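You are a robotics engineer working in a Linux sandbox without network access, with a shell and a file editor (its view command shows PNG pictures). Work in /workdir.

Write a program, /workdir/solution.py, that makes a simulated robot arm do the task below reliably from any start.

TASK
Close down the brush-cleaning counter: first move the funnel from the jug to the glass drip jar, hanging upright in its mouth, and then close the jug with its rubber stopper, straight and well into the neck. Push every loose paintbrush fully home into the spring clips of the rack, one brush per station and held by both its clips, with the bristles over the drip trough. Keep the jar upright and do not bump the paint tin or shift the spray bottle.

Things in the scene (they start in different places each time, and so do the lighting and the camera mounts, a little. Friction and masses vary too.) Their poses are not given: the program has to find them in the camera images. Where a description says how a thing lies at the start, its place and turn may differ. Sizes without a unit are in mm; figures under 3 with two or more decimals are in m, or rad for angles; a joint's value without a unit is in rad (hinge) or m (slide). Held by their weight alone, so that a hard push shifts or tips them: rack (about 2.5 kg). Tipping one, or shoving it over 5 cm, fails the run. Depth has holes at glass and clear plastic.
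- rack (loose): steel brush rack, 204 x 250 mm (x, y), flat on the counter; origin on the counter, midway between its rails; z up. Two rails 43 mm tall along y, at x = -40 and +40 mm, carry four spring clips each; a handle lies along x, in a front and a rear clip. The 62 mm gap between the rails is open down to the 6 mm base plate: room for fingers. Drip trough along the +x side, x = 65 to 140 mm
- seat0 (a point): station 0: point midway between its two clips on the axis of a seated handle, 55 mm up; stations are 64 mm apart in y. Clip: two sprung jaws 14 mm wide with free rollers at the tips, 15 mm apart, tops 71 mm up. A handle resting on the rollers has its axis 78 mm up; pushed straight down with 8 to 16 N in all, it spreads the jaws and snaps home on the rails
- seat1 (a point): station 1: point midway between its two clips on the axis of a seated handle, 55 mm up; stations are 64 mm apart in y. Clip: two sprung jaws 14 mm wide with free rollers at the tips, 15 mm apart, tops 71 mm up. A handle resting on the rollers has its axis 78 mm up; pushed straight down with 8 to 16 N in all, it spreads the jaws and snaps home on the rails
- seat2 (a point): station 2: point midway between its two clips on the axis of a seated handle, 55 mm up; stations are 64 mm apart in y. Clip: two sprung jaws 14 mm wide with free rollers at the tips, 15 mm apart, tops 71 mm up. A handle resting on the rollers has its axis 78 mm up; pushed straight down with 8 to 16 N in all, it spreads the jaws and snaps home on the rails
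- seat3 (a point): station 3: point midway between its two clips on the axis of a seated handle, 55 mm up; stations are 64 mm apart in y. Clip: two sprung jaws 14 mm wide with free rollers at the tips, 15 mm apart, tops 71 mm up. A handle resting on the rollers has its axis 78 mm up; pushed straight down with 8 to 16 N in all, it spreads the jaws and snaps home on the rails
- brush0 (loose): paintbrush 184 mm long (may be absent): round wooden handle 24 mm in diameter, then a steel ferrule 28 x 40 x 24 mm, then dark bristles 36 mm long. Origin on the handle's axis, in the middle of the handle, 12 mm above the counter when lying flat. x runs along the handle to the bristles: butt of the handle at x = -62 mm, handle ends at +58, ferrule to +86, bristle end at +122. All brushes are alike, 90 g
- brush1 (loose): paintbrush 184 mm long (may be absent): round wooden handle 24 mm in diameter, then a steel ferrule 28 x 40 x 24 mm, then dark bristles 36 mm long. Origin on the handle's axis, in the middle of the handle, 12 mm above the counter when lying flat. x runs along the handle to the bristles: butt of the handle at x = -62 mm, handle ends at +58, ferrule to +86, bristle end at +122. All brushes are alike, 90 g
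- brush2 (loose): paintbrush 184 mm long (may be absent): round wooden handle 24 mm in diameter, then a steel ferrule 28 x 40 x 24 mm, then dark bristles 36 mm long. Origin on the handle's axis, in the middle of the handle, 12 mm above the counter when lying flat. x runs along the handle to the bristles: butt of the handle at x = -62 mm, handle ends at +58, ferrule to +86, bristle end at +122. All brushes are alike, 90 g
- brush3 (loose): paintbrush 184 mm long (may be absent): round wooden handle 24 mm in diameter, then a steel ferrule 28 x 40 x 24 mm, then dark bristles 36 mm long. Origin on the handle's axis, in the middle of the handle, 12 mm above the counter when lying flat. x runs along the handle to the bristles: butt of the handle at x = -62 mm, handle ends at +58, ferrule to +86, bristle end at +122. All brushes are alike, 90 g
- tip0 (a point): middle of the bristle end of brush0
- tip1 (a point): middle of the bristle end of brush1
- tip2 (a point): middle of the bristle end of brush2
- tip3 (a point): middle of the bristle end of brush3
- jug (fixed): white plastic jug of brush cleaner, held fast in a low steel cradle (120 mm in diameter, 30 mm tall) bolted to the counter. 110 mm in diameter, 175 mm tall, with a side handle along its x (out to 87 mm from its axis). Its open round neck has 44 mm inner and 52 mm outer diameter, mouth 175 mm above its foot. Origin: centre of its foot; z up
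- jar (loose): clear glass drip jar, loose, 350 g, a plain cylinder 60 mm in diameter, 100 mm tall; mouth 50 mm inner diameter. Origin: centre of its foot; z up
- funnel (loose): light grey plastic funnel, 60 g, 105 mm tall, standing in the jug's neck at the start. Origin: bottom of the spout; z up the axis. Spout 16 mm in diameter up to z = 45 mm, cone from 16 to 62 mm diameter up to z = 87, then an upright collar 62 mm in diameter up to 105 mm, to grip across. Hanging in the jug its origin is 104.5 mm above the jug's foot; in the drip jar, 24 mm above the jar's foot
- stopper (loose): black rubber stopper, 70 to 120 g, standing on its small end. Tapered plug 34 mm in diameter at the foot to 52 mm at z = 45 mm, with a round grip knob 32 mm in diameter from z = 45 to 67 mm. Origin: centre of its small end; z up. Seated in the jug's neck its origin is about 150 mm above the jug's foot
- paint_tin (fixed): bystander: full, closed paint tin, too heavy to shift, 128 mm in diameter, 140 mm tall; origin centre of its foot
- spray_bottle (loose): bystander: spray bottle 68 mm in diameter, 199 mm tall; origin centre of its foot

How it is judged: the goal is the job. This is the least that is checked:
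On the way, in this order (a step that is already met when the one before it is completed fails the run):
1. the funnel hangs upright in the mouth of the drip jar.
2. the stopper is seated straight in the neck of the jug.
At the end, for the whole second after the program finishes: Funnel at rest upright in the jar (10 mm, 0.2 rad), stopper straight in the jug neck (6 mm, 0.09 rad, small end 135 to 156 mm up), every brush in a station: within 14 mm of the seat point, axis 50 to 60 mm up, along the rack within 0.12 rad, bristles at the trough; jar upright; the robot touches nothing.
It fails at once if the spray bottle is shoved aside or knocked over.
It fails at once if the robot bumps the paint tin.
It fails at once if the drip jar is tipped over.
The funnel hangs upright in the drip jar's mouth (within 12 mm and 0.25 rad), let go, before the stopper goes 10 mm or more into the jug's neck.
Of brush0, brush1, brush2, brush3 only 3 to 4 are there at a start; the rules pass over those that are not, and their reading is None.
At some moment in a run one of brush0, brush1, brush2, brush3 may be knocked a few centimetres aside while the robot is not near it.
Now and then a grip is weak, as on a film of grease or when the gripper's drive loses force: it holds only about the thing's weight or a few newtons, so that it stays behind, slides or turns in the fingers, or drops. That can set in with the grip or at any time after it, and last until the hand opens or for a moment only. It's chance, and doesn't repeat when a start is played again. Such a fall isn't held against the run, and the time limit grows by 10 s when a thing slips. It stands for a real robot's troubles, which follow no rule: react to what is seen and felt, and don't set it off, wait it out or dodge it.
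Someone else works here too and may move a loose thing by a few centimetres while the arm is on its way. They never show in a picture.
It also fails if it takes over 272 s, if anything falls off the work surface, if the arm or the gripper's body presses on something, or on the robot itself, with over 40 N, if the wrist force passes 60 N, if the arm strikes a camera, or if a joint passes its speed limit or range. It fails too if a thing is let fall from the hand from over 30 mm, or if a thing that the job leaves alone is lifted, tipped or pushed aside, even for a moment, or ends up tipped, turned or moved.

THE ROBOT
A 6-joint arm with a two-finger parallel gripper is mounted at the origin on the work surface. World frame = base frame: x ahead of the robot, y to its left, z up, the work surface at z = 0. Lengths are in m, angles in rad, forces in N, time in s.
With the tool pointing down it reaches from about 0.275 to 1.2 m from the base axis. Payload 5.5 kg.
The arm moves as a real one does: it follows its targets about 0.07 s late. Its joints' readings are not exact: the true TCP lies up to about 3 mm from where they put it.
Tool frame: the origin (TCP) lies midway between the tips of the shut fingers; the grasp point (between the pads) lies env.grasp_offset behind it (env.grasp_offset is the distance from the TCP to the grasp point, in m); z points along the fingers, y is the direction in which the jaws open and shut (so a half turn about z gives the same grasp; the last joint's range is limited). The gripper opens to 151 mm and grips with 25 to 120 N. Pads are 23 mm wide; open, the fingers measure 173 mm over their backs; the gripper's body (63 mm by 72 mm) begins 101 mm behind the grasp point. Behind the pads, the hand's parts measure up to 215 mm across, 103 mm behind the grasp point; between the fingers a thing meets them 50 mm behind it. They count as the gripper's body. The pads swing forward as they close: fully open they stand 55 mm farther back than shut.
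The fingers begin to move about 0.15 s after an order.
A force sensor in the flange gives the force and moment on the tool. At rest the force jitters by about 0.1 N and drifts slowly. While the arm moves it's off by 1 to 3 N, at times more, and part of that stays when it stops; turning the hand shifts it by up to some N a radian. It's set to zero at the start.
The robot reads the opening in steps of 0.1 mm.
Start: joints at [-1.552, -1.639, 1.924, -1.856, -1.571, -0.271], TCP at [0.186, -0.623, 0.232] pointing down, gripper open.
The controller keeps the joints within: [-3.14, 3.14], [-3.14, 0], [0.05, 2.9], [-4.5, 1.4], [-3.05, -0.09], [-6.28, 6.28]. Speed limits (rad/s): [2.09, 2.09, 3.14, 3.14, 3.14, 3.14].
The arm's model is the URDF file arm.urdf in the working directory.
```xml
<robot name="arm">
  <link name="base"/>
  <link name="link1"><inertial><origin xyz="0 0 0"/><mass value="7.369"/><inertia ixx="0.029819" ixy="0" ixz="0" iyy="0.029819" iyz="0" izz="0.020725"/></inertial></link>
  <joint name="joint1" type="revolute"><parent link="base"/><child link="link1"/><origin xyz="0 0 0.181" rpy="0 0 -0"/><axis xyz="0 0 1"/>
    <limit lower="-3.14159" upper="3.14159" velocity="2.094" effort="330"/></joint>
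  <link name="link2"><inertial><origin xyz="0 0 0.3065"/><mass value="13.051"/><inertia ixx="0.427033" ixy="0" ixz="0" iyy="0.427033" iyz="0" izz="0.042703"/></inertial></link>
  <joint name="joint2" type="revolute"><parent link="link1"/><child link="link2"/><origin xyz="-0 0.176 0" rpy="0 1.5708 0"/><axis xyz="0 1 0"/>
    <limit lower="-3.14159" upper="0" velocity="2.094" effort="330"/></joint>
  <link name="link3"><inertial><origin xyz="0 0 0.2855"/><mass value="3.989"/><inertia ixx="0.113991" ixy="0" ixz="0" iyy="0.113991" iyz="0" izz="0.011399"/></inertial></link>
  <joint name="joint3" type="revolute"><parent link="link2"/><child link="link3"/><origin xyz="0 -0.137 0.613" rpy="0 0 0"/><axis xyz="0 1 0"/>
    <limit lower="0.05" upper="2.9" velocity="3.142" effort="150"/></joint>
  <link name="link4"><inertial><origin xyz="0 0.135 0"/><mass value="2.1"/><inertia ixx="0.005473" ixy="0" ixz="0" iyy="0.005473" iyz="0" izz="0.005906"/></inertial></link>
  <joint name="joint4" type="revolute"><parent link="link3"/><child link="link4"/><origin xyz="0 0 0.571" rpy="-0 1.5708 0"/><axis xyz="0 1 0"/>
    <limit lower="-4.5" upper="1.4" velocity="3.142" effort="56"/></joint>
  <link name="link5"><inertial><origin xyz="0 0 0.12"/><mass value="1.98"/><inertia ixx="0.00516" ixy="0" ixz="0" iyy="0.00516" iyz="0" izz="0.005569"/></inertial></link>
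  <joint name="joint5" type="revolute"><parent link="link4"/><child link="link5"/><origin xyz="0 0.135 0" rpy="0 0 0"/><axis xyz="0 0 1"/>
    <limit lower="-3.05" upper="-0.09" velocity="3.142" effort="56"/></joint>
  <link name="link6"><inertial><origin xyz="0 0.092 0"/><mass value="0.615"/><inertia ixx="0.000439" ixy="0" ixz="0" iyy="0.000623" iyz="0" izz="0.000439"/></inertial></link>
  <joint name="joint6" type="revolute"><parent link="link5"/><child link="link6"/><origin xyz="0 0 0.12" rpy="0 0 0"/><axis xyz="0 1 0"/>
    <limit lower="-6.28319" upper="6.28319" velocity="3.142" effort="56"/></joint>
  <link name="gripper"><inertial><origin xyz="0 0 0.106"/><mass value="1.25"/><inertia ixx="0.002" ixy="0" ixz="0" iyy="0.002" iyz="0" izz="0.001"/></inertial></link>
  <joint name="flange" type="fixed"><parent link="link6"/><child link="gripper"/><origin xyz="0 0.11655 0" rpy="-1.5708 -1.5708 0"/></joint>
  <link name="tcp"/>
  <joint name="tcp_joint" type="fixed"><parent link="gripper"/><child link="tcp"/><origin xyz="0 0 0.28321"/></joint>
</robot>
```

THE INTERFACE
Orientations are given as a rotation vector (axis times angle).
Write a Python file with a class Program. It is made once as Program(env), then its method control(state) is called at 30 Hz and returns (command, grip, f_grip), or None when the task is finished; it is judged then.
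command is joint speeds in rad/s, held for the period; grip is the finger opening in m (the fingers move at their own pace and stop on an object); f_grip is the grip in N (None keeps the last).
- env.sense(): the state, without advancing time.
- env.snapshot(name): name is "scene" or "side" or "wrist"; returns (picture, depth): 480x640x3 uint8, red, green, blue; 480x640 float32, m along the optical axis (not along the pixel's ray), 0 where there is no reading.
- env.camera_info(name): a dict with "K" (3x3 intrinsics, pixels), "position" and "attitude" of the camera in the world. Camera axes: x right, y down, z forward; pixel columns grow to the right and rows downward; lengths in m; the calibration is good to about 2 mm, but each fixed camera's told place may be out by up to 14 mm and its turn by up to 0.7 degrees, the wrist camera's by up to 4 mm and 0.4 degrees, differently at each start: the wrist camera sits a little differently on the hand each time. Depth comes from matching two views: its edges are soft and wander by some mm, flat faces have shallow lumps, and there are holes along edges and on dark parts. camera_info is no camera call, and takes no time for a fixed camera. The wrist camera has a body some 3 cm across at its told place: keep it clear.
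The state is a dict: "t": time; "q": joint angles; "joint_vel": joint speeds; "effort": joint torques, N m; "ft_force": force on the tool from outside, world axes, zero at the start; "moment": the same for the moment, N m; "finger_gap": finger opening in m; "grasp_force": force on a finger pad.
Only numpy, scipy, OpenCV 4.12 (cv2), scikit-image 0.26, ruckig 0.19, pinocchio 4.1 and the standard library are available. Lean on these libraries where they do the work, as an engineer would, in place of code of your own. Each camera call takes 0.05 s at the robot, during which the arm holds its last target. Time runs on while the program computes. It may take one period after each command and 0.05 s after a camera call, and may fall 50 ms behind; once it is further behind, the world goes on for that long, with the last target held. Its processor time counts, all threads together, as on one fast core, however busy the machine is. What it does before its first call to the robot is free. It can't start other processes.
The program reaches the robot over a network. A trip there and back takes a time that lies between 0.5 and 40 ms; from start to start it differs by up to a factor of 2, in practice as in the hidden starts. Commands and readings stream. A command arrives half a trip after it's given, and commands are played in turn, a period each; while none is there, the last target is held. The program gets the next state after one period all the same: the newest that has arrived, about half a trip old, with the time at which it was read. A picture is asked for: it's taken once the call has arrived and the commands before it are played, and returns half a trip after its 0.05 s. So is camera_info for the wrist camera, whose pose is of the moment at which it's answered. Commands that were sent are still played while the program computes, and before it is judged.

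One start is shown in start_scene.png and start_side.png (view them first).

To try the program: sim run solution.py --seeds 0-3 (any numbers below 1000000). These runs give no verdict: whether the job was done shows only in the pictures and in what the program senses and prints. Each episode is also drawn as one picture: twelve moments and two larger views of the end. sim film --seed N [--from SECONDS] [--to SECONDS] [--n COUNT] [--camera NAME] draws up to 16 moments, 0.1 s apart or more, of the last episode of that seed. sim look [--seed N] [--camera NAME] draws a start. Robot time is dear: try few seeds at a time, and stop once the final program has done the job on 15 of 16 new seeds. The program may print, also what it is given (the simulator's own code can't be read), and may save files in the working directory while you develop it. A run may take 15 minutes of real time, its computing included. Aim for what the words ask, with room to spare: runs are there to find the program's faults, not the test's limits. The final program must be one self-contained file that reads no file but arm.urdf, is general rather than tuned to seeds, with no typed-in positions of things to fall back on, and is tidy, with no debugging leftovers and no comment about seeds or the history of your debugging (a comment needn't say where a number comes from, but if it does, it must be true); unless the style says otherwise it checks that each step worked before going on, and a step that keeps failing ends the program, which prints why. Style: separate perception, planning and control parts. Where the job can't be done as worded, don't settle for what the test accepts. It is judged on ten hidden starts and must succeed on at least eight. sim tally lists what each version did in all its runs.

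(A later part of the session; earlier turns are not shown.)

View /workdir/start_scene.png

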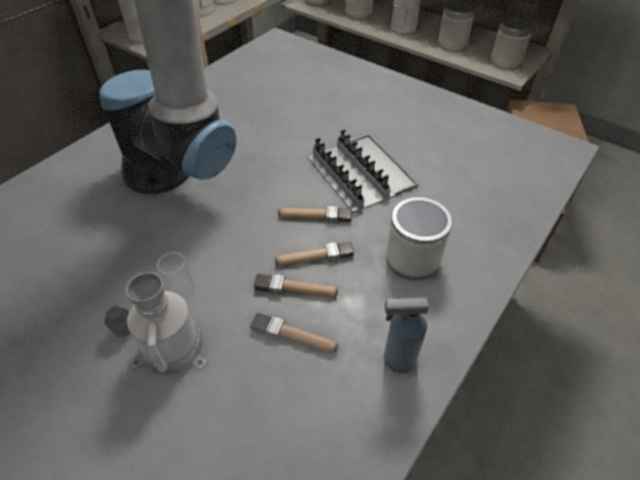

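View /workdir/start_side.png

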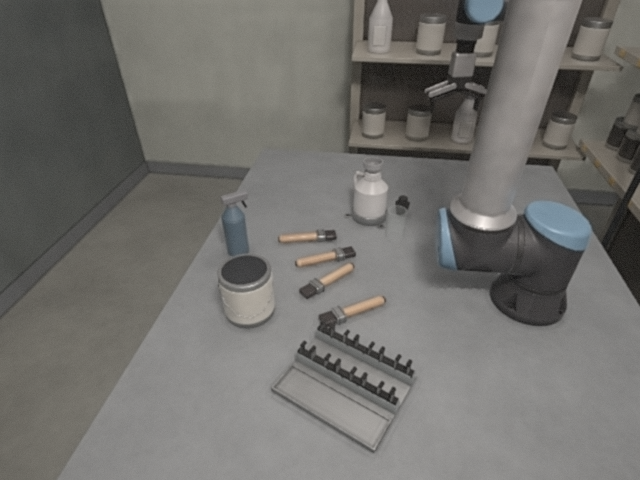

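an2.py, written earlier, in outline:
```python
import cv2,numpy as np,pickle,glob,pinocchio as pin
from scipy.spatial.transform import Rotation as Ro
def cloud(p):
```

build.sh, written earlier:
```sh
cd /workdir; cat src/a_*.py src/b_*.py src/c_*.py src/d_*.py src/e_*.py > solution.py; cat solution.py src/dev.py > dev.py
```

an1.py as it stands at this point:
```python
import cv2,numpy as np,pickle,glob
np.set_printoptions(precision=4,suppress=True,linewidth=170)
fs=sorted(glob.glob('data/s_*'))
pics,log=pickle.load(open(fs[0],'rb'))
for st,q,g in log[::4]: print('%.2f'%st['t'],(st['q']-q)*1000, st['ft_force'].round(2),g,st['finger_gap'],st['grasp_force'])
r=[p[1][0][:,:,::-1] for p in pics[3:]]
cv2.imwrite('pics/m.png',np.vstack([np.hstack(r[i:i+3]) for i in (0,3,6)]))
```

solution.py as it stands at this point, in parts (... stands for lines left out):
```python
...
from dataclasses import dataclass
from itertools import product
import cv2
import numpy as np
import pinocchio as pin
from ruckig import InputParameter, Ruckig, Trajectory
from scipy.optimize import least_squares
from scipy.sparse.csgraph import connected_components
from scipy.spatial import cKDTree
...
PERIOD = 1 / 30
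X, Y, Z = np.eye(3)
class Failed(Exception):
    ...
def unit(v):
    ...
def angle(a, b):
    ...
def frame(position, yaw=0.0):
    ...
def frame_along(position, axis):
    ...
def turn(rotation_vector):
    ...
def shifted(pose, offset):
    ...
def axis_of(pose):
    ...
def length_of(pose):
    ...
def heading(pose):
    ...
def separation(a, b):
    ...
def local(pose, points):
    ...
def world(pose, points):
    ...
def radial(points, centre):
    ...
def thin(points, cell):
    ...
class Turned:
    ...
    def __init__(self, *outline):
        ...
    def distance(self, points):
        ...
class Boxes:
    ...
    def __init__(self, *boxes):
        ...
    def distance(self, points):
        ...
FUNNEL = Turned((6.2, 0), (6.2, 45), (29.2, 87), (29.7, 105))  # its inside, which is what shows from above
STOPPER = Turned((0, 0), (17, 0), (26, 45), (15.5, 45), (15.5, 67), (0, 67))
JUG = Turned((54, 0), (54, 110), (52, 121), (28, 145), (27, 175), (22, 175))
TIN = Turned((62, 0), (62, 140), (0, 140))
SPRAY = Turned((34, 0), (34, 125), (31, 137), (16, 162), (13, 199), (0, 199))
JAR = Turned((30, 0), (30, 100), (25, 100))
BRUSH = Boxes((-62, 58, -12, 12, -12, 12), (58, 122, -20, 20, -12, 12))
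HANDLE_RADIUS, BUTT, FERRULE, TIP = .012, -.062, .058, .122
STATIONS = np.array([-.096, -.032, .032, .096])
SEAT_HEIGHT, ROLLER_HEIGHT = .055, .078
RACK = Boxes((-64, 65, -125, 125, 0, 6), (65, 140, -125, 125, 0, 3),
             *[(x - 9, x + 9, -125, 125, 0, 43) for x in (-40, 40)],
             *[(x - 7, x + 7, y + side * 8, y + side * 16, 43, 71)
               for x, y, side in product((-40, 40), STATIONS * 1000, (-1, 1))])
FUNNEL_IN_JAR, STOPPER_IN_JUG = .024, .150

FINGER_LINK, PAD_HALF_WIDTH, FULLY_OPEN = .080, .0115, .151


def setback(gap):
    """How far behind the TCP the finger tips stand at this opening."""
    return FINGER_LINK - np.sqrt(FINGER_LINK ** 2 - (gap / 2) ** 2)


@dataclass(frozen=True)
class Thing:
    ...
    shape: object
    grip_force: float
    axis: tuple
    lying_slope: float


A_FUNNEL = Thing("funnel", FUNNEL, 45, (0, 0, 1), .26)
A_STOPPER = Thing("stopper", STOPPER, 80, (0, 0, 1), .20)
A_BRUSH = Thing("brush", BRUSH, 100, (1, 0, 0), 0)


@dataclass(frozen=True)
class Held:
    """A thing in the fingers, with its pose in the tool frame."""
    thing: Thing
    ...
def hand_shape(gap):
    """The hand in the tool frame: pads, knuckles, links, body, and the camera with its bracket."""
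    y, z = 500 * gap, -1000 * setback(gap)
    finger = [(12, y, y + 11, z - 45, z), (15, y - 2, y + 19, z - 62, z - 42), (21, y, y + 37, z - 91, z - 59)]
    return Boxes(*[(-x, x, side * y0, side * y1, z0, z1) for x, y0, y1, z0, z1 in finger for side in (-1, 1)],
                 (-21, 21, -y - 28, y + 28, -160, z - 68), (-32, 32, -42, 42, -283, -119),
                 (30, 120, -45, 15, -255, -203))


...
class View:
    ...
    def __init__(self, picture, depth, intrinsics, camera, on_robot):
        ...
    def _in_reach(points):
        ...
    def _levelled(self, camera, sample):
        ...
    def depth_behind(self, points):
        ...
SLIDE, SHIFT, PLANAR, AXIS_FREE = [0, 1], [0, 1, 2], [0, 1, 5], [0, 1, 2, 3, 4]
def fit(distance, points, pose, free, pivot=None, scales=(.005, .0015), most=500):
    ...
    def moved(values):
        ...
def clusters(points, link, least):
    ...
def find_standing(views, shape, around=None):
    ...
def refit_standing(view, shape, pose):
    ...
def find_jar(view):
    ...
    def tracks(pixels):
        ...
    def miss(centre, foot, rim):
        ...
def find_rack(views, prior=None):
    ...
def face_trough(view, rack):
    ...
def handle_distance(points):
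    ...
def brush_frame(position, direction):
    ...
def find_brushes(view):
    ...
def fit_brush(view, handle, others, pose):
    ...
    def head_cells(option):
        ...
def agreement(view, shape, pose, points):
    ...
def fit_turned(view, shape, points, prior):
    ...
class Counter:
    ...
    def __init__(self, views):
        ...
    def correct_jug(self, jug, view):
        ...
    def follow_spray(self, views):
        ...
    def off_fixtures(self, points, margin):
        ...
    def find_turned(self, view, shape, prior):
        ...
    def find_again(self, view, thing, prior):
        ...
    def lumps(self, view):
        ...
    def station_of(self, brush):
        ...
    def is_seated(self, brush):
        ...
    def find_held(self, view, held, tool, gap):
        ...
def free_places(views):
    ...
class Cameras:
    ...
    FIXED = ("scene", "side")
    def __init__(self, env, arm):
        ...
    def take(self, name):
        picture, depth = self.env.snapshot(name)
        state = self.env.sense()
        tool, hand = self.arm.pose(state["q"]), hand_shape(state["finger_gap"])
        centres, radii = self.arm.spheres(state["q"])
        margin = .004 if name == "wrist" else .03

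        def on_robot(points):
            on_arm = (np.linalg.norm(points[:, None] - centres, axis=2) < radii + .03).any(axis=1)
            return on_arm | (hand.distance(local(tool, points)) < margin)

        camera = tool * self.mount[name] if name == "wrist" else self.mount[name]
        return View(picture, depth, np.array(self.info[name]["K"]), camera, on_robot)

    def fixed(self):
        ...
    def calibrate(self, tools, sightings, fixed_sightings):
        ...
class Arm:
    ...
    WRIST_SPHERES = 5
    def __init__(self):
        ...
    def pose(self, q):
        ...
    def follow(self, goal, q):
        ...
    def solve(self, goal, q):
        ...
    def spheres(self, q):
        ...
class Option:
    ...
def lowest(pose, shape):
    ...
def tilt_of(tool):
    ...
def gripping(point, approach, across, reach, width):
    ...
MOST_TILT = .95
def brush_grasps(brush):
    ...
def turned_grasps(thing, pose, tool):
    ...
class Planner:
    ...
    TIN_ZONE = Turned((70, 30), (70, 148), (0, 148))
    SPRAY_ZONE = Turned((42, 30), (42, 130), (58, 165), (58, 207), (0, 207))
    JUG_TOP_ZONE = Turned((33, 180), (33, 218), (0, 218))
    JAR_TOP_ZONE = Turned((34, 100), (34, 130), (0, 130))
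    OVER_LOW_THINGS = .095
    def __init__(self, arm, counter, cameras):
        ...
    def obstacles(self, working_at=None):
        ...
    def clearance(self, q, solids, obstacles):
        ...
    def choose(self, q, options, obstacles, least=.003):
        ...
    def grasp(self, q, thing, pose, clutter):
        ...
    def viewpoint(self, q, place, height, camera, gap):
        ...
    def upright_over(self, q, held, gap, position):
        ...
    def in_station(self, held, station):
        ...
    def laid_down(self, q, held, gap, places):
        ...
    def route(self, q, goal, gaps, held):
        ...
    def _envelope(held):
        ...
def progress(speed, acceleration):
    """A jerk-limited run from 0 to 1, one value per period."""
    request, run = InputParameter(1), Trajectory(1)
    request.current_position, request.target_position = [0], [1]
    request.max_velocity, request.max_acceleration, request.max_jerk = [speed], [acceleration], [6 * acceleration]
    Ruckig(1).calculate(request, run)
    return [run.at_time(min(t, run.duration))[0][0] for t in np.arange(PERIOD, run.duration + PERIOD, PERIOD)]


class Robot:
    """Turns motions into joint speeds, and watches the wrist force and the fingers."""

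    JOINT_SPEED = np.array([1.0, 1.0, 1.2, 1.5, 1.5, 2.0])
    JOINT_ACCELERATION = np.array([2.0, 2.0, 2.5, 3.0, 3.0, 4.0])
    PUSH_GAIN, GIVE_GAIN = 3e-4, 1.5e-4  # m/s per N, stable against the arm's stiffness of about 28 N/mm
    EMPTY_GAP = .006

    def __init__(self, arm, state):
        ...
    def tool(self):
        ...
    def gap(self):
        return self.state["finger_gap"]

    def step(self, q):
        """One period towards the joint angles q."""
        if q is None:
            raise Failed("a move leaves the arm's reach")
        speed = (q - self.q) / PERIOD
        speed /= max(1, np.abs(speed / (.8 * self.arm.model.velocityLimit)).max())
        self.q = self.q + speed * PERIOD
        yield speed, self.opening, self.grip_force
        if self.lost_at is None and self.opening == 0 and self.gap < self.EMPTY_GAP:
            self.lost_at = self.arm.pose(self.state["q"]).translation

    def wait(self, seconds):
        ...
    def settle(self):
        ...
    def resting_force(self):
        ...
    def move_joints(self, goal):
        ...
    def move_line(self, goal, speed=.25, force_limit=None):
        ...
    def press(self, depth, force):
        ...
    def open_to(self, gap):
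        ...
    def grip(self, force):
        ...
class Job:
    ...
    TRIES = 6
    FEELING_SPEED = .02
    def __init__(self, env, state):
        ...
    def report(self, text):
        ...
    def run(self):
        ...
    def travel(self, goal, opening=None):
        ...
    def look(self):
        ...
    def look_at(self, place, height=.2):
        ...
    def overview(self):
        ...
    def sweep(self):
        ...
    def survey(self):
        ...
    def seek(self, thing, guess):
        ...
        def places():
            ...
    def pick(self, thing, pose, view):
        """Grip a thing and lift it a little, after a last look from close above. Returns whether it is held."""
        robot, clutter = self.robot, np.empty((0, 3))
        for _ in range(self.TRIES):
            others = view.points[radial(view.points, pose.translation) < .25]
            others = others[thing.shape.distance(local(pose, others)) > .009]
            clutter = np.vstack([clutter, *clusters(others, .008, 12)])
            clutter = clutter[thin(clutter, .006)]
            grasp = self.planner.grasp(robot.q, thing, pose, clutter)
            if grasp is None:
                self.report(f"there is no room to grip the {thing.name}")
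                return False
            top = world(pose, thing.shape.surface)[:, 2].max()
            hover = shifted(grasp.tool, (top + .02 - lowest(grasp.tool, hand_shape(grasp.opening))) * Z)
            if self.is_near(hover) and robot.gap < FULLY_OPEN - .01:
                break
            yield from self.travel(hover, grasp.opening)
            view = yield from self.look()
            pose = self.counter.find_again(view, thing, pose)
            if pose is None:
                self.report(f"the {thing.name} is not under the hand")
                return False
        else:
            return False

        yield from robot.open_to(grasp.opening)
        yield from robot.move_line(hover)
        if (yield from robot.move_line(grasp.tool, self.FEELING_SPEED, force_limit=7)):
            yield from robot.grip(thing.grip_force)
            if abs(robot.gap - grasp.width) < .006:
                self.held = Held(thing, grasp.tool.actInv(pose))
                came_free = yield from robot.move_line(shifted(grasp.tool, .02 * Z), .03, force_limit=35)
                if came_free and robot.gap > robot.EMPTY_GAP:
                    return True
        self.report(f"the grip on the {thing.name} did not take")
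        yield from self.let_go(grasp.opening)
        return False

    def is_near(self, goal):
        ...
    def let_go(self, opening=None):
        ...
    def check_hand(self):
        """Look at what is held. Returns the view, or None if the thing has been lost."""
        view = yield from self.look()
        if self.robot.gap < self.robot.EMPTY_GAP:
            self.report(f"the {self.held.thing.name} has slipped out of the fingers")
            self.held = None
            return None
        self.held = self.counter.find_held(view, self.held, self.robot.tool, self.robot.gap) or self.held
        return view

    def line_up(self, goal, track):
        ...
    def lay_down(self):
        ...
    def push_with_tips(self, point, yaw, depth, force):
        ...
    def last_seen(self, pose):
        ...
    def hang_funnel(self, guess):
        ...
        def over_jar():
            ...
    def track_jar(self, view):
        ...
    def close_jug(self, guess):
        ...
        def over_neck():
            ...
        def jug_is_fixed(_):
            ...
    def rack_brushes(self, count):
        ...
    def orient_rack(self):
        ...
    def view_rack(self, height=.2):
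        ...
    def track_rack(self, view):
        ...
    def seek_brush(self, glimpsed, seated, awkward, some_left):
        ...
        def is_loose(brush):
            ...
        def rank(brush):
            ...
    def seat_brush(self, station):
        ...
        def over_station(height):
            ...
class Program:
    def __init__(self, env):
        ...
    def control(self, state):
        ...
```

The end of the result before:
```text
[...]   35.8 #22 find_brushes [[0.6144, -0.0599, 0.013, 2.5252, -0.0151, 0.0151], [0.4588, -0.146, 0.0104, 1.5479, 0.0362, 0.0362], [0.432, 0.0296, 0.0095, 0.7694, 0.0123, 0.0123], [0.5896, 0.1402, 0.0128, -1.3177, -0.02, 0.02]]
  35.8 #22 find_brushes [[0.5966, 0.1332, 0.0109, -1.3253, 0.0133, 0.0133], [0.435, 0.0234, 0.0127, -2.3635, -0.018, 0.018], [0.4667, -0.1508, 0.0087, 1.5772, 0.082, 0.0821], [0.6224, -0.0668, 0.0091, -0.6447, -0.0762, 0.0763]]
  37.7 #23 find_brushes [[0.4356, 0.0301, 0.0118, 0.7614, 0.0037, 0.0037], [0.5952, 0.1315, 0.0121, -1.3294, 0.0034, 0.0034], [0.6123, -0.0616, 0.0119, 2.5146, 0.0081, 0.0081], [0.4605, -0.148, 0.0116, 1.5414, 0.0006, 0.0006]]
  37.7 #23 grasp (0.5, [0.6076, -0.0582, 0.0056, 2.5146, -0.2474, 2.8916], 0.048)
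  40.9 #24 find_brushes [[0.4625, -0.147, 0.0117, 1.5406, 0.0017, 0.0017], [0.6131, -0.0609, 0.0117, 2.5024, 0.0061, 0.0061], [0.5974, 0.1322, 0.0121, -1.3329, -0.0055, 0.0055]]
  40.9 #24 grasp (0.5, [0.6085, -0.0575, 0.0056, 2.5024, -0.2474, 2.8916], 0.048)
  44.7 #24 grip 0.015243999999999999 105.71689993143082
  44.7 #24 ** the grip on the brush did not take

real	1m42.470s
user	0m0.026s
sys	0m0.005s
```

```bash
cd /workdir; cat > off.py <<'E'
import pickle,glob,time,sys,os
exec(open('solution.py').read())
np.set_printoptions(precision=4,suppress=True,linewidth=170)
def S(p): return None if p is None else np.r_[p.translation,heading(p),p.rotation[2,0],angle(axis_of(p),Z)].round(4).tolist()
arm=Arm()
def raw(run,i): return pickle.load(open(f'data/{run}/{i}.pkl','rb'))
def load(run,i):
    n,(c,z),m,K,st=raw(run,i)
    class E:
        def snapshot(s,_): return c,z.astype('f4')/1e4
        def sense(s): return st
    cam=Cameras.__new__(Cameras);cam.env=E();cam.arm=arm;cam.info={n:{'K':K}};cam.mount={k:pin.SE3(v) for k,v in m.items()}
    v=cam.take(n);v.rgb=c;v.st=st;v.cam=cam
    return v
def setup(run):
    C=Counter([load(run,0),load(run,1)]);v=load(run,4);C.correct_jug(refit_standing(v,JUG,C.jug),v)
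    return C,Planner(arm,C,v.cam)
def sheet(run,ids,out='pics/m.png'):
    ims=[cv2.putText(raw(run,i)[1][0][:,:,::-1].copy(),str(i),(5,25),0,.8,(0,255,255),2) for i in ids]
    while len(ims)%3: ims.append(ims[0]*0)
    cv2.imwrite(out,np.vstack([np.hstack(ims[i:i+3]) for i in range(0,len(ims),3)]))
E
cat > t1.py <<'E'
from off import *
run='23537425';C,P=setup(run)
for i in (9,19):
  v=load(run,i);q=v.st['q']
  for b in find_brushes(v):
    o=v.points[radial(v.points,b.translation)<.25];o=o[BRUSH.distance(local(b,o))>.009]
    cl=np.vstack(clusters(o,.008,12));obs=np.vstack([P.obstacles(),cl])
    for op in list(brush_grasps(b))[:20:10]:
        j=arm.solve(op.tool,q);h=hand_shape(op.opening)
        d=h.distance(local(op.tool,obs))
        print(S(b),j,lowest(op.tool,hand_shape(op.width)),j is not None and P.clearance(j,[h],obs),d.min(),local(b,obs[d.argmin()]))
tr=pickle.load(open(f'data/{run}/trace.pkl','rb'))
for st,q,o in tr:
    if 16<st['t']<17.3: print('%.2f'%st['t'],o,st['finger_gap'],round(st['grasp_force'],1),st['ft_force'])
E
python t1.py
```

```text
[0.437, 0.03, 0.0121, 0.764, 0.0038, 0.0038] [-0.3224 -1.8053  2.5203 -2.2858 -1.5708 -4.228 ] 0.004 0.027493975759321956 0.027493969635348947 [-0.023  -0.0548  0.0071]
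[0.437, 0.03, 0.0121, 0.764, 0.0038, 0.0038] [-0.3224 -1.8053  2.5203 -2.2858 -1.5708 -1.0864] 0.004 0.027493975759286454 0.027493969635348947 [-0.023  -0.0548  0.0071]
[0.5956, 0.1321, 0.0116, -1.3227, 0.0002, 0.0002] [-0.0839 -1.4935  2.2438 -2.321  -1.5708 -1.9028] 0.004 0.019444259787864886 0.019444259861425162 [ 0.0185 -0.0493  0.2925]
[0.5956, 0.1321, 0.0116, -1.3227, 0.0002, 0.0002] [-0.0839 -1.4935  2.2438 -2.321  -1.5708 -5.0444] 0.004 0.01944425978784185 0.019444259861425162 [ 0.0185 -0.0493  0.2925]
[0.613, -0.0627, 0.012, 2.5203, 0.0053, 0.0053] [-0.385  -1.4952  2.2456 -2.3212 -1.5708  0.2363] 0.004 -0.000905120259536013 -0.0009051202668592384 [-0.1036 -0.0383  0.1956]
[0.613, -0.0627, 0.012, 2.5203, 0.0053, 0.0053] [-0.385  -1.4952  2.2456 -2.3212 -1.5708 -2.9053] 0.004 0.029027891538482245 0.029027891627465906 [ 0.0371 -0.0585  0.0009]
[0.5954, 0.1316, 0.0122, -1.3193, -0.0016, 0.0016] [-0.0848 -1.4939  2.2441 -2.3211 -1.5708 -1.9071] 0.004 0.02818568876493048 0.028185688573884905 [0.0497 0.08   0.0572]
[0.5954, 0.1316, 0.0122, -1.3193, -0.0016, 0.0016] [-0.0848 -1.4939  2.2441 -2.3211 -1.5708  1.2345] 0.004 0.028185688764966705 0.028185688573884905 [0.0497 0.08   0.0572]
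[0.4361, 0.0306, 0.0121, 0.7601, 0.0053, 0.0053] [-0.3217 -1.8071  2.5216 -2.2852 -1.5708 -4.2234] 0.004 0.02757760099581238 0.02757759419959998 [-0.0218 -0.0561 -0.0039]
[0.4361, 0.0306, 0.0121, 0.7601, 0.0053, 0.0053] [-0.3217 -1.8071  2.5216 -2.2852 -1.5708 -1.0818] 0.004 0.027577600995758594 0.02757759419959998 [-0.0218 -0.0561 -0.0039]
[0.6126, -0.0616, 0.012, 2.5101, -0.0008, 0.0008] [-0.3834 -1.496   2.2465 -2.3213 -1.5708  0.2481] 0.003999999999999998 -0.0009051202557360527 -0.0009051202668592939 [-0.1053 -0.0387  0.1949]
[0.6126, -0.0616, 0.012, 2.5101, -0.0008, 0.0008] [-0.3834 -1.496   2.2465 -2.3213 -1.5708 -2.8935] 0.003999999999999998 0.020237795930411355 0.020237796002874273 [0.0453 0.0159 0.2936]
[0.4608, -0.1481, 0.0117, 1.5299, 0.007, 0.007] [-0.6644 -1.7233  2.461  -2.3085 -1.5708  0.9473] 0.003999999999999998 0.0900553275637723 0.09005532845839463 [ 0.1068 -0.1015  0.2931]
[0.4608, -0.1481, 0.0117, 1.5299, 0.007, 0.007] [-0.6644 -1.7233  2.461  -2.3085 -1.5708 -2.1943] 0.003999999999999998 0.08898441821036307 0.08898441146702991 [ 0.1171 -0.0924  0.2895]
16.01 0.048 0.047998 0.0 [-5.3495  7.2951 -0.6015]
16.04 0.048 0.047998 0.0 [-5.6545  7.557  -0.9261]
16.07 0.048 0.047998 0.0 [-5.4548  7.3073 -0.8486]
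16.11 0.048 0.047998 0.0 [-5.5354  6.898  -0.5834]
16.14 0.048 0.047998 0.0 [-5.3268  7.3241 -0.8827]
16.18 0.048 0.047998 0.0 [-5.4335  7.7032 -0.5487]
16.21 0.048 0.047998 0.0 [-5.3672  7.5042 -0.8044]
16.24 0.048 0.047998 0.0 [-5.2881  8.0529 -0.4919]
16.27 0.048 0.047998 0.0 [-5.0703  8.1049 -0.7921]
16.31 0.048 0.047998 0.0 [-5.0965  8.0691 -0.9017]
16.34 0.048 0.047998 0.0 [-5.0615  7.6708 -0.9084]
16.38 0.048 0.047998 0.0 [-5.0983  7.5746 -0.4779]
16.41 0 0.047998 0.0 [-5.2594  7.5647 -0.5462]
16.44 0 0.047998 0.0 [-5.066   7.6646 -0.7176]
16.48 0 0.047998 0.0 [-5.2134  7.6062 -0.6877]
16.51 0 0.047998 0.0 [-5.1737  7.4746 -0.664 ]
16.54 0 0.047998 0.0 [-5.3093  7.6071 -0.4259]
16.57 0 0.04738 0.0 [-4.888   7.6636 -0.6961]
16.61 0 0.042950999999999996 0.0 [-5.1821  7.6436 -0.7483]
16.64 0 0.037697999999999995 0.0 [-4.7929  7.6395 -0.7556]
16.68 0 0.032341999999999996 0.0 [-5.2445  7.5961 -0.9241]
16.71 0 0.026986 0.0 [-5.0717  7.7397 -0.9049]
16.74 0 0.022144999999999998 25.6 [-10.9538  10.8976  18.1558]
16.77 0 0.018128 77.2 [-7.5866  9.2217 20.2133]
16.81 0 0.01545 105.4 [-5.1273  8.4718 12.3637]
16.84 0 0.01545 105.6 [-5.8144  8.2179 13.6411]
16.88 0 0.01545 105.6 [-5.938   8.2383 13.6202]
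16.91 0 0.01545 105.6 [-5.9016  8.3633 13.4916]
16.94 0 0.01545 105.6 [-5.8713  8.3911 13.7681]
16.98 0.048 0.01545 105.6 [-5.7186  8.3887 13.4673]
17.01 0.048 0.01545 105.6 [-5.8736  8.3938 13.6084]
17.04 0.048 0.01545 105.6 [-5.977   8.1907 13.508 ]
17.07 0.048 0.01545 105.6 [-5.7736  8.2184 13.469 ]
17.11 0.048 0.01545 105.6 [-5.9195  8.3438 13.8313]
17.14 0.048 0.016274 96.2 [-3.8523  8.6403  0.8535]
17.18 0.048 0.020805999999999998 42.1 [-5.0903  8.1338 -2.1139]
17.21 0.048 0.025852999999999998 0.0 [-5.6225  8.3617 -1.585 ]
17.24 0.048 0.031105999999999998 0.0 [-4.9593  8.0272 -1.3539]
17.27 0.048 0.036462 0.0 [-5.2196  8.0404 -0.6105]
```

```bash
cd /workdir; cat > t1.py <<'E'
from off import *
from an2 import plot
run='23537425'
r=[]
for i in (9,19,10,24):
  v=load(run,i);T=arm.pose(v.st['q']);Q=local(T,v.points);Q=Q[(Q[:,2]<.0)&(abs(Q[:,0])<.08)]
  A=local(T,world(v.camera,(v.rays*v.depth[...,None])[v.depth>0]));A=A[A[:,2]<0]
  h=hand_shape(v.st['finger_gap']);print(len(Q))
  al=np.vstack([A,Q]);col=np.vstack([np.full((len(A),3),170),np.tile([255,0,0],(len(Q),1))]).astype('u1')
  r.append(np.vstack([plot(al[:,1],-al[:,2],col,[-.12,.12,-.02,.18],2000),plot(al[:,0],-al[:,2],col,[-.12,.12,-.02,.18],2000)]))
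cv2.imwrite('pics/m.png',np.hstack(r))
E
python t1.py
```

View /workdir/pics/m.png

```text
2527
2648
21580
24697
```

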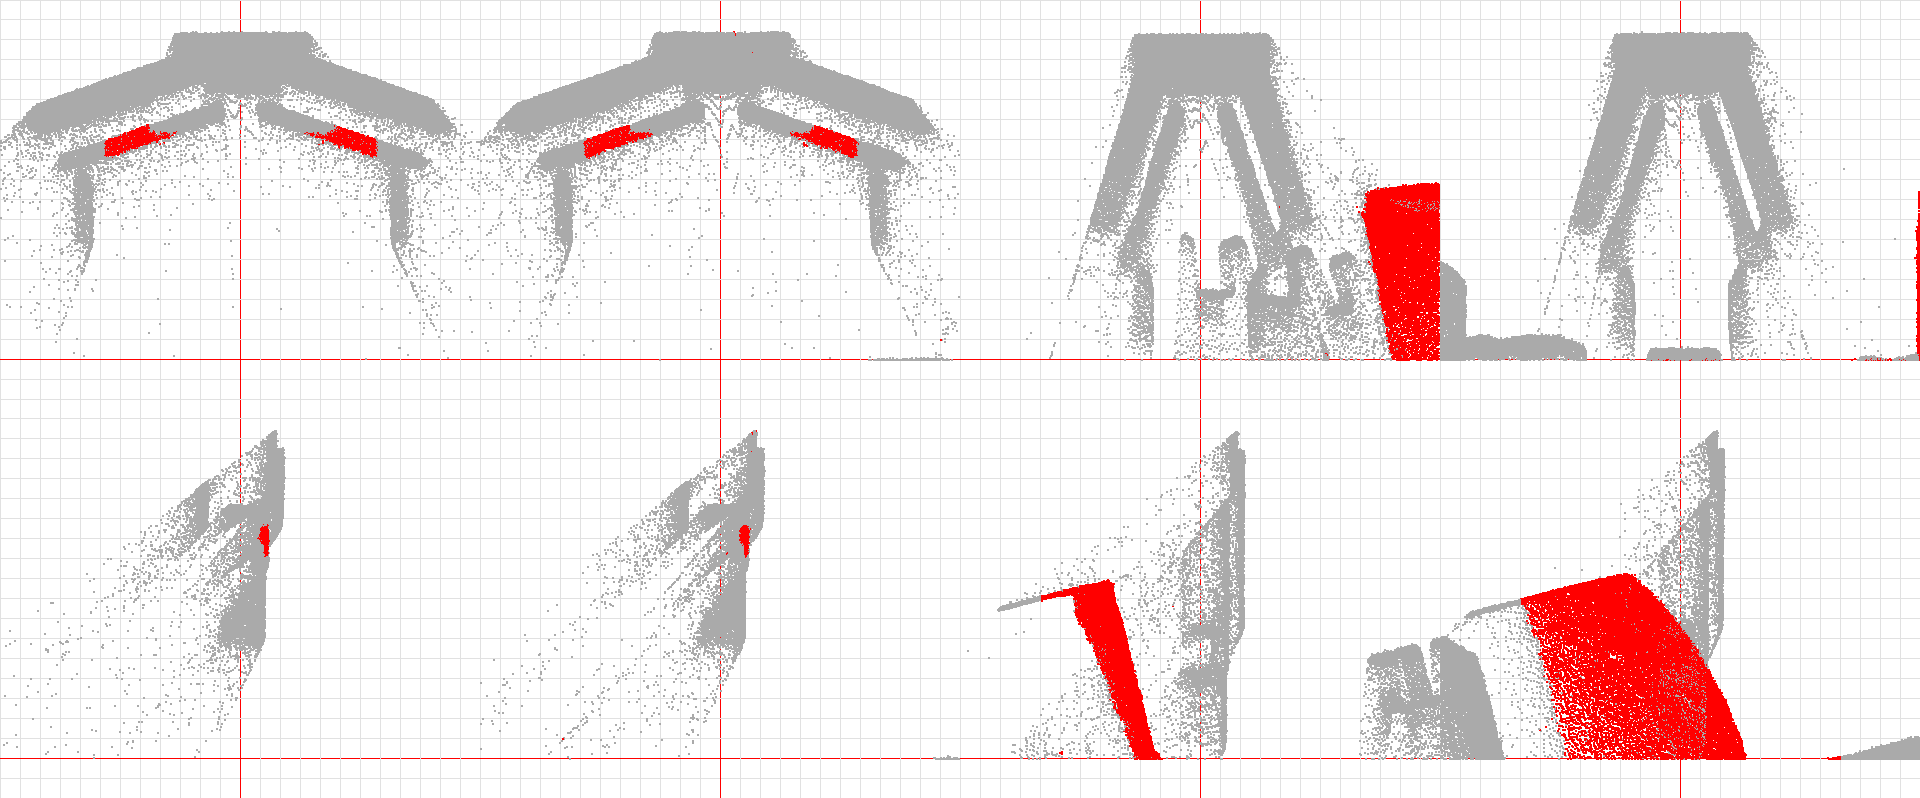

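```bash
cd /workdir; cat > ed.py <<'E'
import glob
def sub(a,b,n=1):
    hits=[p for p in sorted(glob.glob('src/*.py')) if a in open(p).read()]
    assert len(hits)==1,(a,hits)
    s=open(hits[0]).read(); assert s.count(a)==n,(a,s.count(a)); open(hits[0],'w').write(s.replace(a,b))
E
python - <<'E'
from ed import sub
sub("(-21, 21, -y - 28, y + 28, -160, z - 68), (-32","(-15, 15, -y, y, -160, z - 46), (-21, 21, -y - 28, y + 28, -160, z - 68),\n                 (-32")
sub("-283, -119),\n                 (30,","-283, -119), (30,")
sub('''def setback(gap):''','''def pad_gap(state):
    """The gap between the pads: the fingers give under load, so the reading alone is too small."""
    return state["finger_gap"] + state["grasp_force"] / FINGER_STIFFNESS


def setback(gap):''')
sub("FINGER_LINK, PAD_HALF_WIDTH, FULLY_OPEN = .080, .0115, .151","FINGER_LINK, PAD_HALF_WIDTH, FULLY_OPEN = .080, .0115, .151\nFINGER_STIFFNESS = 12400")
sub('hand_shape(state["finger_gap"])','hand_shape(pad_gap(state))')
sub('''        return self.state["finger_gap"]
''','''        return pad_gap(self.state)

    @property
    def is_empty(self):
        """Whether the fingers have shut on nothing."""
        return self.state["finger_gap"] < .005
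''')
sub("    EMPTY_GAP = .006\n","")
sub("self.gap < self.EMPTY_GAP","self.is_empty")
sub("robot.gap > robot.EMPTY_GAP","not robot.is_empty")
sub("self.robot.gap < self.robot.EMPTY_GAP","self.robot.is_empty")
sub('BRUSH, 100,','BRUSH, 80,')
sub('STOPPER, 80,','STOPPER, 60,')
E
sh build.sh; time sim run dev.py --seeds 1-2; cat $(ls -t data/*/ev.txt | head -1) | cut -c1-250
```

```text
seed 1: ran (261.72 s, 16.92 s of it while the program computed)
  peaks (forces smoothed over 0.04 s; joint_speed as a share of its limit): {'wrist_N': 24.45, 'joint_speed': 0.63}; upsets: ['brush2 knocked at 40.0 s']
  printed:
      36.2 s  laying the funnel down to grip it afresh
      84.0 s  laying the funnel down to grip it afresh
     134.7 s  laying the funnel down to grip it afresh
     182.8 s  laying the funnel down to grip it afresh
     230.7 s  laying the funnel down to grip it afresh
    log 24037201
    160 pictures
seed 2: ran (261.55 s, 17.26 s of it while the program computed)
  peaks (forces smoothed over 0.04 s; joint_speed as a share of its limit): {'wrist_N': 14.11, 'joint_speed': 0.63}; upsets: ['brush3 knocked at 53.3 s']
  printed:
      36.3 s  laying the funnel down to grip it afresh
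      83.9 s  laying the funnel down to grip it afresh
     131.5 s  laying the funnel down to grip it afresh
     179.2 s  laying the funnel down to grip it afresh
     224.8 s  laying the funnel down to grip it afresh
    log 24046601
    164 pictures
seed 1 drawn, picture: /workdir/pics/film_10_1.png
seed 2 drawn, picture: /workdir/pics/film_10_2.png
2 run
   0.0 #1 find_jar [0.5155, -0.1656, 0.0, 0.0, 0.0, 0.0]
   0.0 #1 find_rack [0.4433, 0.3036, 0.0, 1.0801, 0.0, 0.0]
   0.0 #1 find_brushes [[0.6006, 0.0181, 0.0099, 1.5606, 0.0155, 0.0155], [0.5282, 0.0088, 0.0104, 1.586, -0.0193, 0.0193], [0.3823, -0.2081, 0.0116, -0.2834, 0.0395, 0.0395], [0.4381, -0.0183, 0.011, -1.8787, 0.0024, 0.0024]]
   0.0 #1 find_brushes [[0.4532, -0.0103, 0.0106, -1.8954, -0.0193, 0.0193], [0.3895, -0.1969, 0.0078, -0.2938, -0.0076, 0.0076], [0.611, 0.0262, 0.0092, 1.4667, 0.0329, 0.0329], [0.5421, 0.0127, 0.0105, 1.6074, -0.0202, 0.0202]]
   5.2 #3 calibrate ([0.5319, -0.4194, 0.0, 0.0, 0.0, 0.0], array([ 0.0969, -0.0148, -0.2236]))
   6.5 #5 find_brushes []
   6.5 #5 fit_turned (np.float64(0.93), [0.5333, -0.4196, 0.1054, 0.0001, 0.0137, 0.0143])
   6.5 #5 grasp (np.float64(0.0), [0.5321, -0.4193, 0.1811, 1.8606, 0.0, 3.1416], 0.088)
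   8.2 #6 find_brushes []
   8.2 #6 fit_turned (np.float64(0.97), [0.5311, -0.42, 0.1047, -0.0001, -0.0102, 0.0133])
   8.2 #6 grasp (np.float64(0.0), [0.5319, -0.4193, 0.1805, 1.8606, 0.0, 3.1416], 0.088)
  11.5 #6 grip 0.06402903342990185 46.79801453078298
  16.7 #7 find_held ([-0.0003, -0.0005, 0.0762, 1.8607, 0.0102, 3.1283], 'prior', [-0.0004, -0.001, 0.0757, 1.8607, 0.0102, 3.1283])
  16.7 #7 find_jar None
  18.4 #10 find_jar None
  18.4 #10 find_jar [0.5181, -0.164, 0.0, 0.0, 0.0, 0.0]
  20.3 #11 find_held ([-0.0001, -0.0006, 0.0764, 1.8607, 0.0102, 3.1283], 'prior', [-0.0003, -0.0005, 0.0762, 1.8607, 0.0102, 3.1283])
  20.3 #11 find_jar None
  22.0 #14 find_jar None
  22.0 #14 find_jar [0.5179, -0.1643, 0.0, 0.0, 0.0, 0.0]
  23.8 #15 find_held ([-0.0001, -0.0005, 0.0765, 1.8607, 0.0102, 3.1283], 'prior', [-0.0001, -0.0006, 0.0764, 1.8607, 0.0102, 3.1283])
  23.8 #15 find_jar None
  25.5 #18 find_jar None
  25.5 #18 find_jar [0.5182, -0.164, 0.0, 0.0, 0.0, 0.0]
  27.4 #19 find_held ([-0.0003, -0.0005, 0.0763, 1.8607, 0.0102, 3.1283], 'prior', [-0.0001, -0.0005, 0.0765, 1.8607, 0.0102, 3.1283])
  27.4 #19 find_jar None
  29.1 #22 find_jar None
  29.1 #22 find_jar [0.5178, -0.1639, 0.0, 0.0, 0.0, 0.0]
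  31.0 #23 find_held ([-0.0002, -0.0006, 0.0763, 1.8607, 0.0102, 3.1283], 'prior', [-0.0003, -0.0005, 0.0763, 1.8607, 0.0102, 3.1283])
  31.0 #23 find_jar None
  32.7 #26 find_jar None
  32.7 #26 find_jar [0.5178, -0.1639, 0.0, 0.0, 0.0, 0.0]
  34.6 #27 find_held ([-0.0001, -0.0007, 0.0764, 1.8607, 0.0102, 3.1283], 'prior', [-0.0002, -0.0006, 0.0763, 1.8607, 0.0102, 3.1283])
  34.6 #27 find_jar None
  36.3 #30 find_jar None
  36.3 #30 find_jar [0.5179, -0.1639, 0.0, 0.0, 0.0, 0.0]
  36.3 #30 ** laying the funnel down to grip it afresh
  39.3 #33 find_held ([0.001, -0.0006, 0.0761, 1.8607, 0.0102, 3.1283], 'prior', [-0.0001, -0.0007, 0.0764, 1.8607, 0.0102, 3.1283])
  45.7 #34 find_brushes []
  45.7 #34 fit_turned (np.float64(0.93), [0.102, -0.442, 0.0078, -0.713, -0.1005, 1.3055])
  45.7 #34 grasp (np.float64(1.7), [0.1589, -0.3796, 0.0179, 0.8304, -0.599, 2.4993], 0.088)
  48.5 #35 find_brushes []
  48.5 #35 fit_turned (np.float64(0.97), [0.1021, -0.4415, 0.0079, -0.7149, -0.101, 1.311])
  48.5 #35 grasp (np.float64(1.72), [0.1592, -0.3792, 0.0174, 0.829, -0.6034, 2.4939], 0.088)
  53.1 #35 grip 0.06376648342461487 47.373994465224314
  58.1 #36 find_held ([-0.0626, 0.0008, 0.0589, 1.4882, 0.0643, 2.4784], 'prior', [-0.0616, 0.0, 0.0586, 1.4882, 0.0643, 2.4784])
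  58.1 #36 find_jar None
  60.4 #39 find_jar None
  60.4 #39 find_jar [0.5181, -0.1639, 0.0, 0.0, 0.0, 0.0]
  62.8 #40 find_held ([-0.0625, 0.0008, 0.0589, 1.4882, 0.0643, 2.4784], 'prior', [-0.0626, 0.0008, 0.0589, 1.4882, 0.0643, 2.4784])
  62.8 #40 find_jar None
  65.0 #43 find_jar None
  65.0 #43 find_jar [0.518, -0.1642, 0.0, 0.0, 0.0, 0.0]
  67.5 #44 find_held ([-0.0624, 0.0009, 0.0588, 1.4882, 0.0643, 2.4784], 'prior', [-0.0625, 0.0008, 0.0589, 1.4882, 0.0643, 2.4784])
  67.5 #44 find_jar None
  69.8 #47 find_jar None
  69.8 #47 find_jar [0.5179, -0.1637, 0.0, 0.0, 0.0, 0.0]
  72.3 #48 find_held ([-0.0624, 0.0009, 0.0588, 1.4882, 0.0643, 2.4784], 'prior', [-0.0624, 0.0009, 0.0588, 1.4882, 0.0643, 2.4784])
  72.3 #48 find_jar None
  74.6 #51 find_jar None
  74.6 #51 find_jar [0.518, -0.164, 0.0, 0.0, 0.0, 0.0]
  77.0 #52 find_held ([-0.0625, 0.0009, 0.0589, 1.4882, 0.0643, 2.4784], 'prior', [-0.0624, 0.0009, 0.0588, 1.4882, 0.0643, 2.4784])
  77.0 #52 find_jar None
  79.2 #55 find_jar None
  79.2 #55 find_jar [0.5179, -0.1638, 0.0, 0.0, 0.0, 0.0]
  81.6 #56 find_held ([-0.0623, 0.0009, 0.0587, 1.4882, 0.0643, 2.4784], 'prior', [-0.0625, 0.0009, 0.0589, 1.4882, 0.0643, 2.4784])
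  81.6 #56 find_jar None
  83.9 #59 find_jar None
  83.9 #59 find_jar [0.5208, -0.1669, 0.0, 0.0, 0.0, 0.0]
  83.9 #59 ** laying the funnel down to grip it afresh
  86.9 #62 find_held ([-0.0615, 0.0003, 0.0594, 1.4882, 0.0643, 2.4784], 'prior', [-0.0623, 0.0009, 0.0587, 1.4882, 0.0643, 2.4784])
  89.6 #62 CONTACT [0.1522, -0.392, 0.0172, 0.7847, -0.5886, 2.5122] goal [0.1522, -0.3915, 0.0157, 0.7854, -0.5878, 2.5133] {'force_limit': 12}
  93.2 #63 find_brushes []
  93.2 #63 fit_turned (np.float64(0.93), [0.0926, -0.4534, 0.0074, -0.7452, -0.1064, 1.2996])
  93.2 #63 grasp (np.float64(1.69), [0.1517, -0.3931, 0.0179, 0.7958, -0.5943, 2.5052], 0.088)
  95.9 #64 find_brushes []
  95.9 #64 fit_turned (np.float64(0.98), [0.0926, -0.4525, 0.0079, -0.7568, -0.1095, 1.3098])
  95.9 #64 grasp (np.float64(1.72), [0.1524, -0.3927, 0.0176, 0.7845, -0.6025, 2.495], 0.088)
 100.6 #64 grip 0.06376543658844501 47.361013696718146
 105.6 #65 find_held ([-0.0625, 0.0008, 0.0589, 1.4811, 0.0698, 2.4784], 'prior', [-0.0616, -0.0, 0.0586, 1.4811, 0.0698, 2.4784])
 105.6 #65 find_jar None
 107.9 #68 find_jar None
 107.9 #68 find_jar [0.5182, -0.1637, 0.0, 0.0, 0.0, 0.0]
 110.3 #69 find_held ([-0.0623, 0.001, 0.0587, 1.4811, 0.0698, 2.4784], 'prior', [-0.0625, 0.0008, 0.0589, 1.4811, 0.0698, 2.4784])
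 110.3 #69 find_jar None
 112.6 #72 find_jar None
 112.6 #72 find_jar [0.5181, -0.1637, 0.0, 0.0, 0.0, 0.0]
 115.0 #73 find_held ([-0.0622, 0.0009, 0.0587, 1.4811, 0.0698, 2.4784], 'prior', [-0.0623, 0.001, 0.0587, 1.4811, 0.0698, 2.4784])
 115.0 #73 find_jar None
 117.3 #76 find_jar None
 117.3 #76 find_jar [0.5182, -0.1642, 0.0, 0.0, 0.0, 0.0]
 119.8 #77 find_held ([-0.0622, 0.0007, 0.0589, 1.4811, 0.0698, 2.4784], 'prior', [-0.0622, 0.0009, 0.0587, 1.4811, 0.0698, 2.4784])
 119.8 #77 find_jar None
 122.1 #80 find_jar None
 122.1 #80 find_jar [0.518, -0.1639, 0.0, 0.0, 0.0, 0.0]
 124.5 #81 find_held ([-0.0623, 0.0009, 0.0588, 1.4811, 0.0698, 2.4784], 'prior', [-0.0622, 0.0007, 0.0589, 1.4811, 0.0698, 2.4784])
 124.5 #81 find_jar None
 126.8 #84 find_jar None
 126.8 #84 find_jar [0.518, -0.1642, 0.0, 0.0, 0.0, 0.0]
 129.2 #85 find_held ([-0.0622, 0.0008, 0.0588, 1.4811, 0.0698, 2.4784], 'prior', [-0.0623, 0.0009, 0.0588, 1.4811, 0.0698, 2.4784])
 129.2 #85 find_jar None
 131.5 #88 find_jar None
 131.5 #88 find_jar [0.5179, -0.1641, 0.0, 0.0, 0.0, 0.0]
 131.5 #88 ** laying the funnel down to grip it afresh
 134.6 #91 find_held ([-0.0613, 0.0005, 0.0595, 1.4811, 0.0698, 2.4784], 'prior', [-0.0622, 0.0008, 0.0588, 1.4811, 0.0698, 2.4784])
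 137.3 #91 CONTACT [0.1522, -0.3919, 0.0173, 0.7847, -0.5885, 2.5123] goal [0.1522, -0.3915, 0.0159, 0.7854, -0.5878, 2.5133] {'force_limit': 12}
 140.9 #92 find_brushes []
 140.9 #92 fit_turned (np.float64(0.92), [0.0928, -0.4525, 0.008, -0.7519, -0.1079, 1.3063])
 140.9 #92 grasp (np.float64(1.71), [0.1523, -0.3925, 0.018, 0.7895, -0.5997, 2.4985], 0.088)
 143.6 #93 find_brushes []
 143.6 #93 fit_turned (np.float64(0.97), [0.0927, -0.4525, 0.0082, -0.7552, -0.1088, 1.3154])
 143.6 #93 grasp (np.float64(1.73), [0.1524, -0.3926, 0.0174, 0.787, -0.6069, 2.4894], 0.088)
 148.3 #93 grip 0.0638680726759995 47.35650118239391
 153.3 #94 find_held ([-0.0624, 0.0007, 0.0585, 1.4818, 0.0692, 2.4784], 'prior', [-0.0616, -0.0, 0.0586, 1.4818, 0.0692, 2.4784])
 153.3 #94 find_jar None
 155.6 #97 find_jar None
 155.6 #97 find_jar [0.5182, -0.164, 0.0, 0.0, 0.0, 0.0]
 158.0 #98 find_held ([-0.0623, 0.0008, 0.0586, 1.4818, 0.0692, 2.4784], 'prior', [-0.0624, 0.0007, 0.0585, 1.4818, 0.0692, 2.4784])
 158.0 #98 find_jar None
 160.3 #101 find_jar None
 160.3 #101 find_jar [0.5181, -0.164, 0.0, 0.0, 0.0, 0.0]
 162.8 #102 find_held ([-0.0625, 0.0007, 0.0587, 1.4818, 0.0692, 2.4784], 'prior', [-0.0623, 0.0008, 0.0586, 1.4818, 0.0692, 2.4784])
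 162.8 #102 find_jar None
 165.0 #105 find_jar None
 165.0 #105 find_jar [0.5179, -0.1639, 0.0, 0.0, 0.0, 0.0]
 167.5 #106 find_held ([-0.0625, 0.0008, 0.0585, 1.4818, 0.0692, 2.4784], 'prior', [-0.0625, 0.0007, 0.0587, 1.4818, 0.0692, 2.4784])
 167.5 #106 find_jar None
 169.8 #109 find_jar None
 169.8 #109 find_jar [0.521, -0.1669, 0.0, 0.0, 0.0, 0.0]
 172.2 #110 find_held ([-0.0623, 0.0008, 0.0587, 1.4818, 0.0692, 2.4784], 'prior', [-0.0625, 0.0008, 0.0585, 1.4818, 0.0692, 2.4784])
 172.2 #110 find_jar None
 174.5 #113 find_jar None
 174.5 #113 find_jar [0.518, -0.164, 0.0, 0.0, 0.0, 0.0]
 176.9 #114 find_held ([-0.0623, 0.0008, 0.0586, 1.4818, 0.0692, 2.4784], 'prior', [-0.0623, 0.0008, 0.0587, 1.4818, 0.0692, 2.4784])
 176.9 #114 find_jar None
 179.2 #117 find_jar None
 179.2 #117 find_jar [0.5181, -0.1641, 0.0, 0.0, 0.0, 0.0]
 179.2 #117 ** laying the funnel down to grip it afresh
 182.3 #120 find_held ([-0.0614, 0.0004, 0.0593, 1.4818, 0.0692, 2.4784], 'prior', [-0.0623, 0.0008, 0.0586, 1.4818, 0.0692, 2.4784])
 184.9 #120 CONTACT [0.1522, -0.3919, 0.0171, 0.7848, -0.5885, 2.5124] goal [0.1522, -0.3915, 0.0157, 0.7854, -0.5878, 2.5133] {'force_limit': 12}
 188.5 #121 find_brushes []
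 188.5 #121 fit_turned (np.float64(0.9), [0.0935, -0.452, 0.008, -0.7539, -0.1081, 1.3027])
 188.5 #121 grasp (np.float64(1.7), [0.1531, -0.3922, 0.0183, 0.787, -0.5968, 2.5021], 0.088)
 191.3 #122 find_brushes []
 191.3 #122 fit_turned (np.float64(0.96), [0.093, -0.4522, 0.0079, -0.7571, -0.1089, 1.3123])
 191.3 #122 grasp (np.float64(1.72), [0.1528, -0.3924, 0.0174, 0.7847, -0.6045, 2.4925], 0.088)
 195.9 #122 grip 0.0637646482179284 47.35123790231228
 200.9 #123 find_held ([-0.037, 0.0009, 0.0745, 1.4664, 0.043, 2.7499], 'prior', [-0.0616, -0.0, 0.0586, 1.4817, 0.0694, 2.4784])
 200.9 #123 find_jar None
 203.2 #126 find_jar None
 203.2 #126 find_jar [0.5179, -0.1641, 0.0, 0.0, 0.0, 0.0]
 205.5 #127 find_held ([-0.037, 0.0004, 0.0748, 1.4664, 0.043, 2.7499], 'prior', [-0.037, 0.0009, 0.0745, 1.4664, 0.043, 2.7499])
 205.5 #127 find_jar None
 207.6 #130 find_jar None
 207.6 #130 find_jar [0.5181, -0.1642, 0.0, 0.0, 0.0, 0.0]
 209.8 #131 find_held ([-0.037, 0.0004, 0.075, 1.4664, 0.043, 2.7499], 'prior', [-0.037, 0.0004, 0.0748, 1.4664, 0.043, 2.7499])
 209.8 #131 find_jar None
 211.9 #134 find_jar None
 211.9 #134 find_jar [0.5179, -0.1639, 0.0, 0.0, 0.0, 0.0]
 214.1 #135 find_held ([-0.0368, 0.0005, 0.0749, 1.4664, 0.043, 2.7499], 'prior', [-0.037, 0.0004, 0.075, 1.4664, 0.043, 2.7499])
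 214.1 #135 find_jar None
 216.2 #138 find_jar None
 216.2 #138 find_jar [0.518, -0.1644, 0.0, 0.0, 0.0, 0.0]
 218.5 #139 find_held ([-0.037, 0.0004, 0.075, 1.4664, 0.043, 2.7499], 'prior', [-0.0368, 0.0005, 0.0749, 1.4664, 0.043, 2.7499])
 218.5 #139 find_jar None
 220.5 #142 find_jar None
 220.5 #142 find_jar [0.5179, -0.1639, 0.0, 0.0, 0.0, 0.0]
 222.8 #143 find_held ([-0.0369, 0.0004, 0.075, 1.4664, 0.043, 2.7499], 'prior', [-0.037, 0.0004, 0.075, 1.4664, 0.043, 2.7499])
 222.8 #143 find_jar None
 224.8 #146 find_jar None
 224.8 #146 find_jar [0.5179, -0.164, 0.0, 0.0, 0.0, 0.0]
 224.8 #146 ** laying the funnel down to grip it afresh
 228.0 #149 find_held ([-0.0356, 0.0005, 0.0753, 1.4664, 0.043, 2.7499], 'prior', [-0.0369, 0.0004, 0.075, 1.4664, 0.043, 2.7499])
 234.5 #150 find_brushes []
 234.5 #150 fit_turned (np.float64(0.93), [0.0953, -0.4488, 0.0079, -0.7579, -0.105, 1.3048])
 234.5 #150 grasp (np.float64(1.7), [0.1551, -0.3891, 0.0179, 0.7842, -0.5985, 2.5], 0.088)
 237.3 #151 find_brushes []
 237.3 #151 fit_turned (np.float64(0.98), [0.0961, -0.4488, 0.0072, -0.7528, -0.1036, 1.3021])
 237.3 #151 grasp (np.float64(1.7), [0.1555, -0.3888, 0.0175, 0.7893, -0.5963, 2.5027], 0.088)
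 241.9 #151 grip 0.06386661950318598 47.33848183950613
 246.9 #152 find_held ([-0.0609, 0.0008, 0.061, 1.4858, 0.0662, 2.4784], 'prior', [-0.0616, -0.0, 0.0586, 1.4858, 0.0662, 2.4784])
 246.9 #152 find_jar None
 249.2 #155 find_jar None
 249.2 #155 find_jar [0.5179, -0.1641, 0.0, 0.0, 0.0, 0.0]
 251.6 #156 find_held ([-0.061, 0.0009, 0.0609, 1.4858, 0.0662, 2.4784], 'prior', [-0.0609, 0.0008, 0.061, 1.4858, 0.0662, 2.4784])
 251.6 #156 find_jar None
 253.9 #159 find_jar None
 253.9 #159 find_jar [0.5177, -0.164, 0.0, 0.0, 0.0, 0.0]
 256.4 #160 find_held ([-0.061, 0.0009, 0.0608, 1.4858, 0.0662, 2.4784], 'prior', [-0.061, 0.0009, 0.0609, 1.4858, 0.0662, 2.4784])
 256.4 #160 find_jar None
 258.6 #163 find_jar None
 258.6 #163 find_jar [0.5181, -0.164, 0.0, 0.0, 0.0, 0.0]

real	7m39.254s
user	0m0.023s
sys	0m0.008s
```

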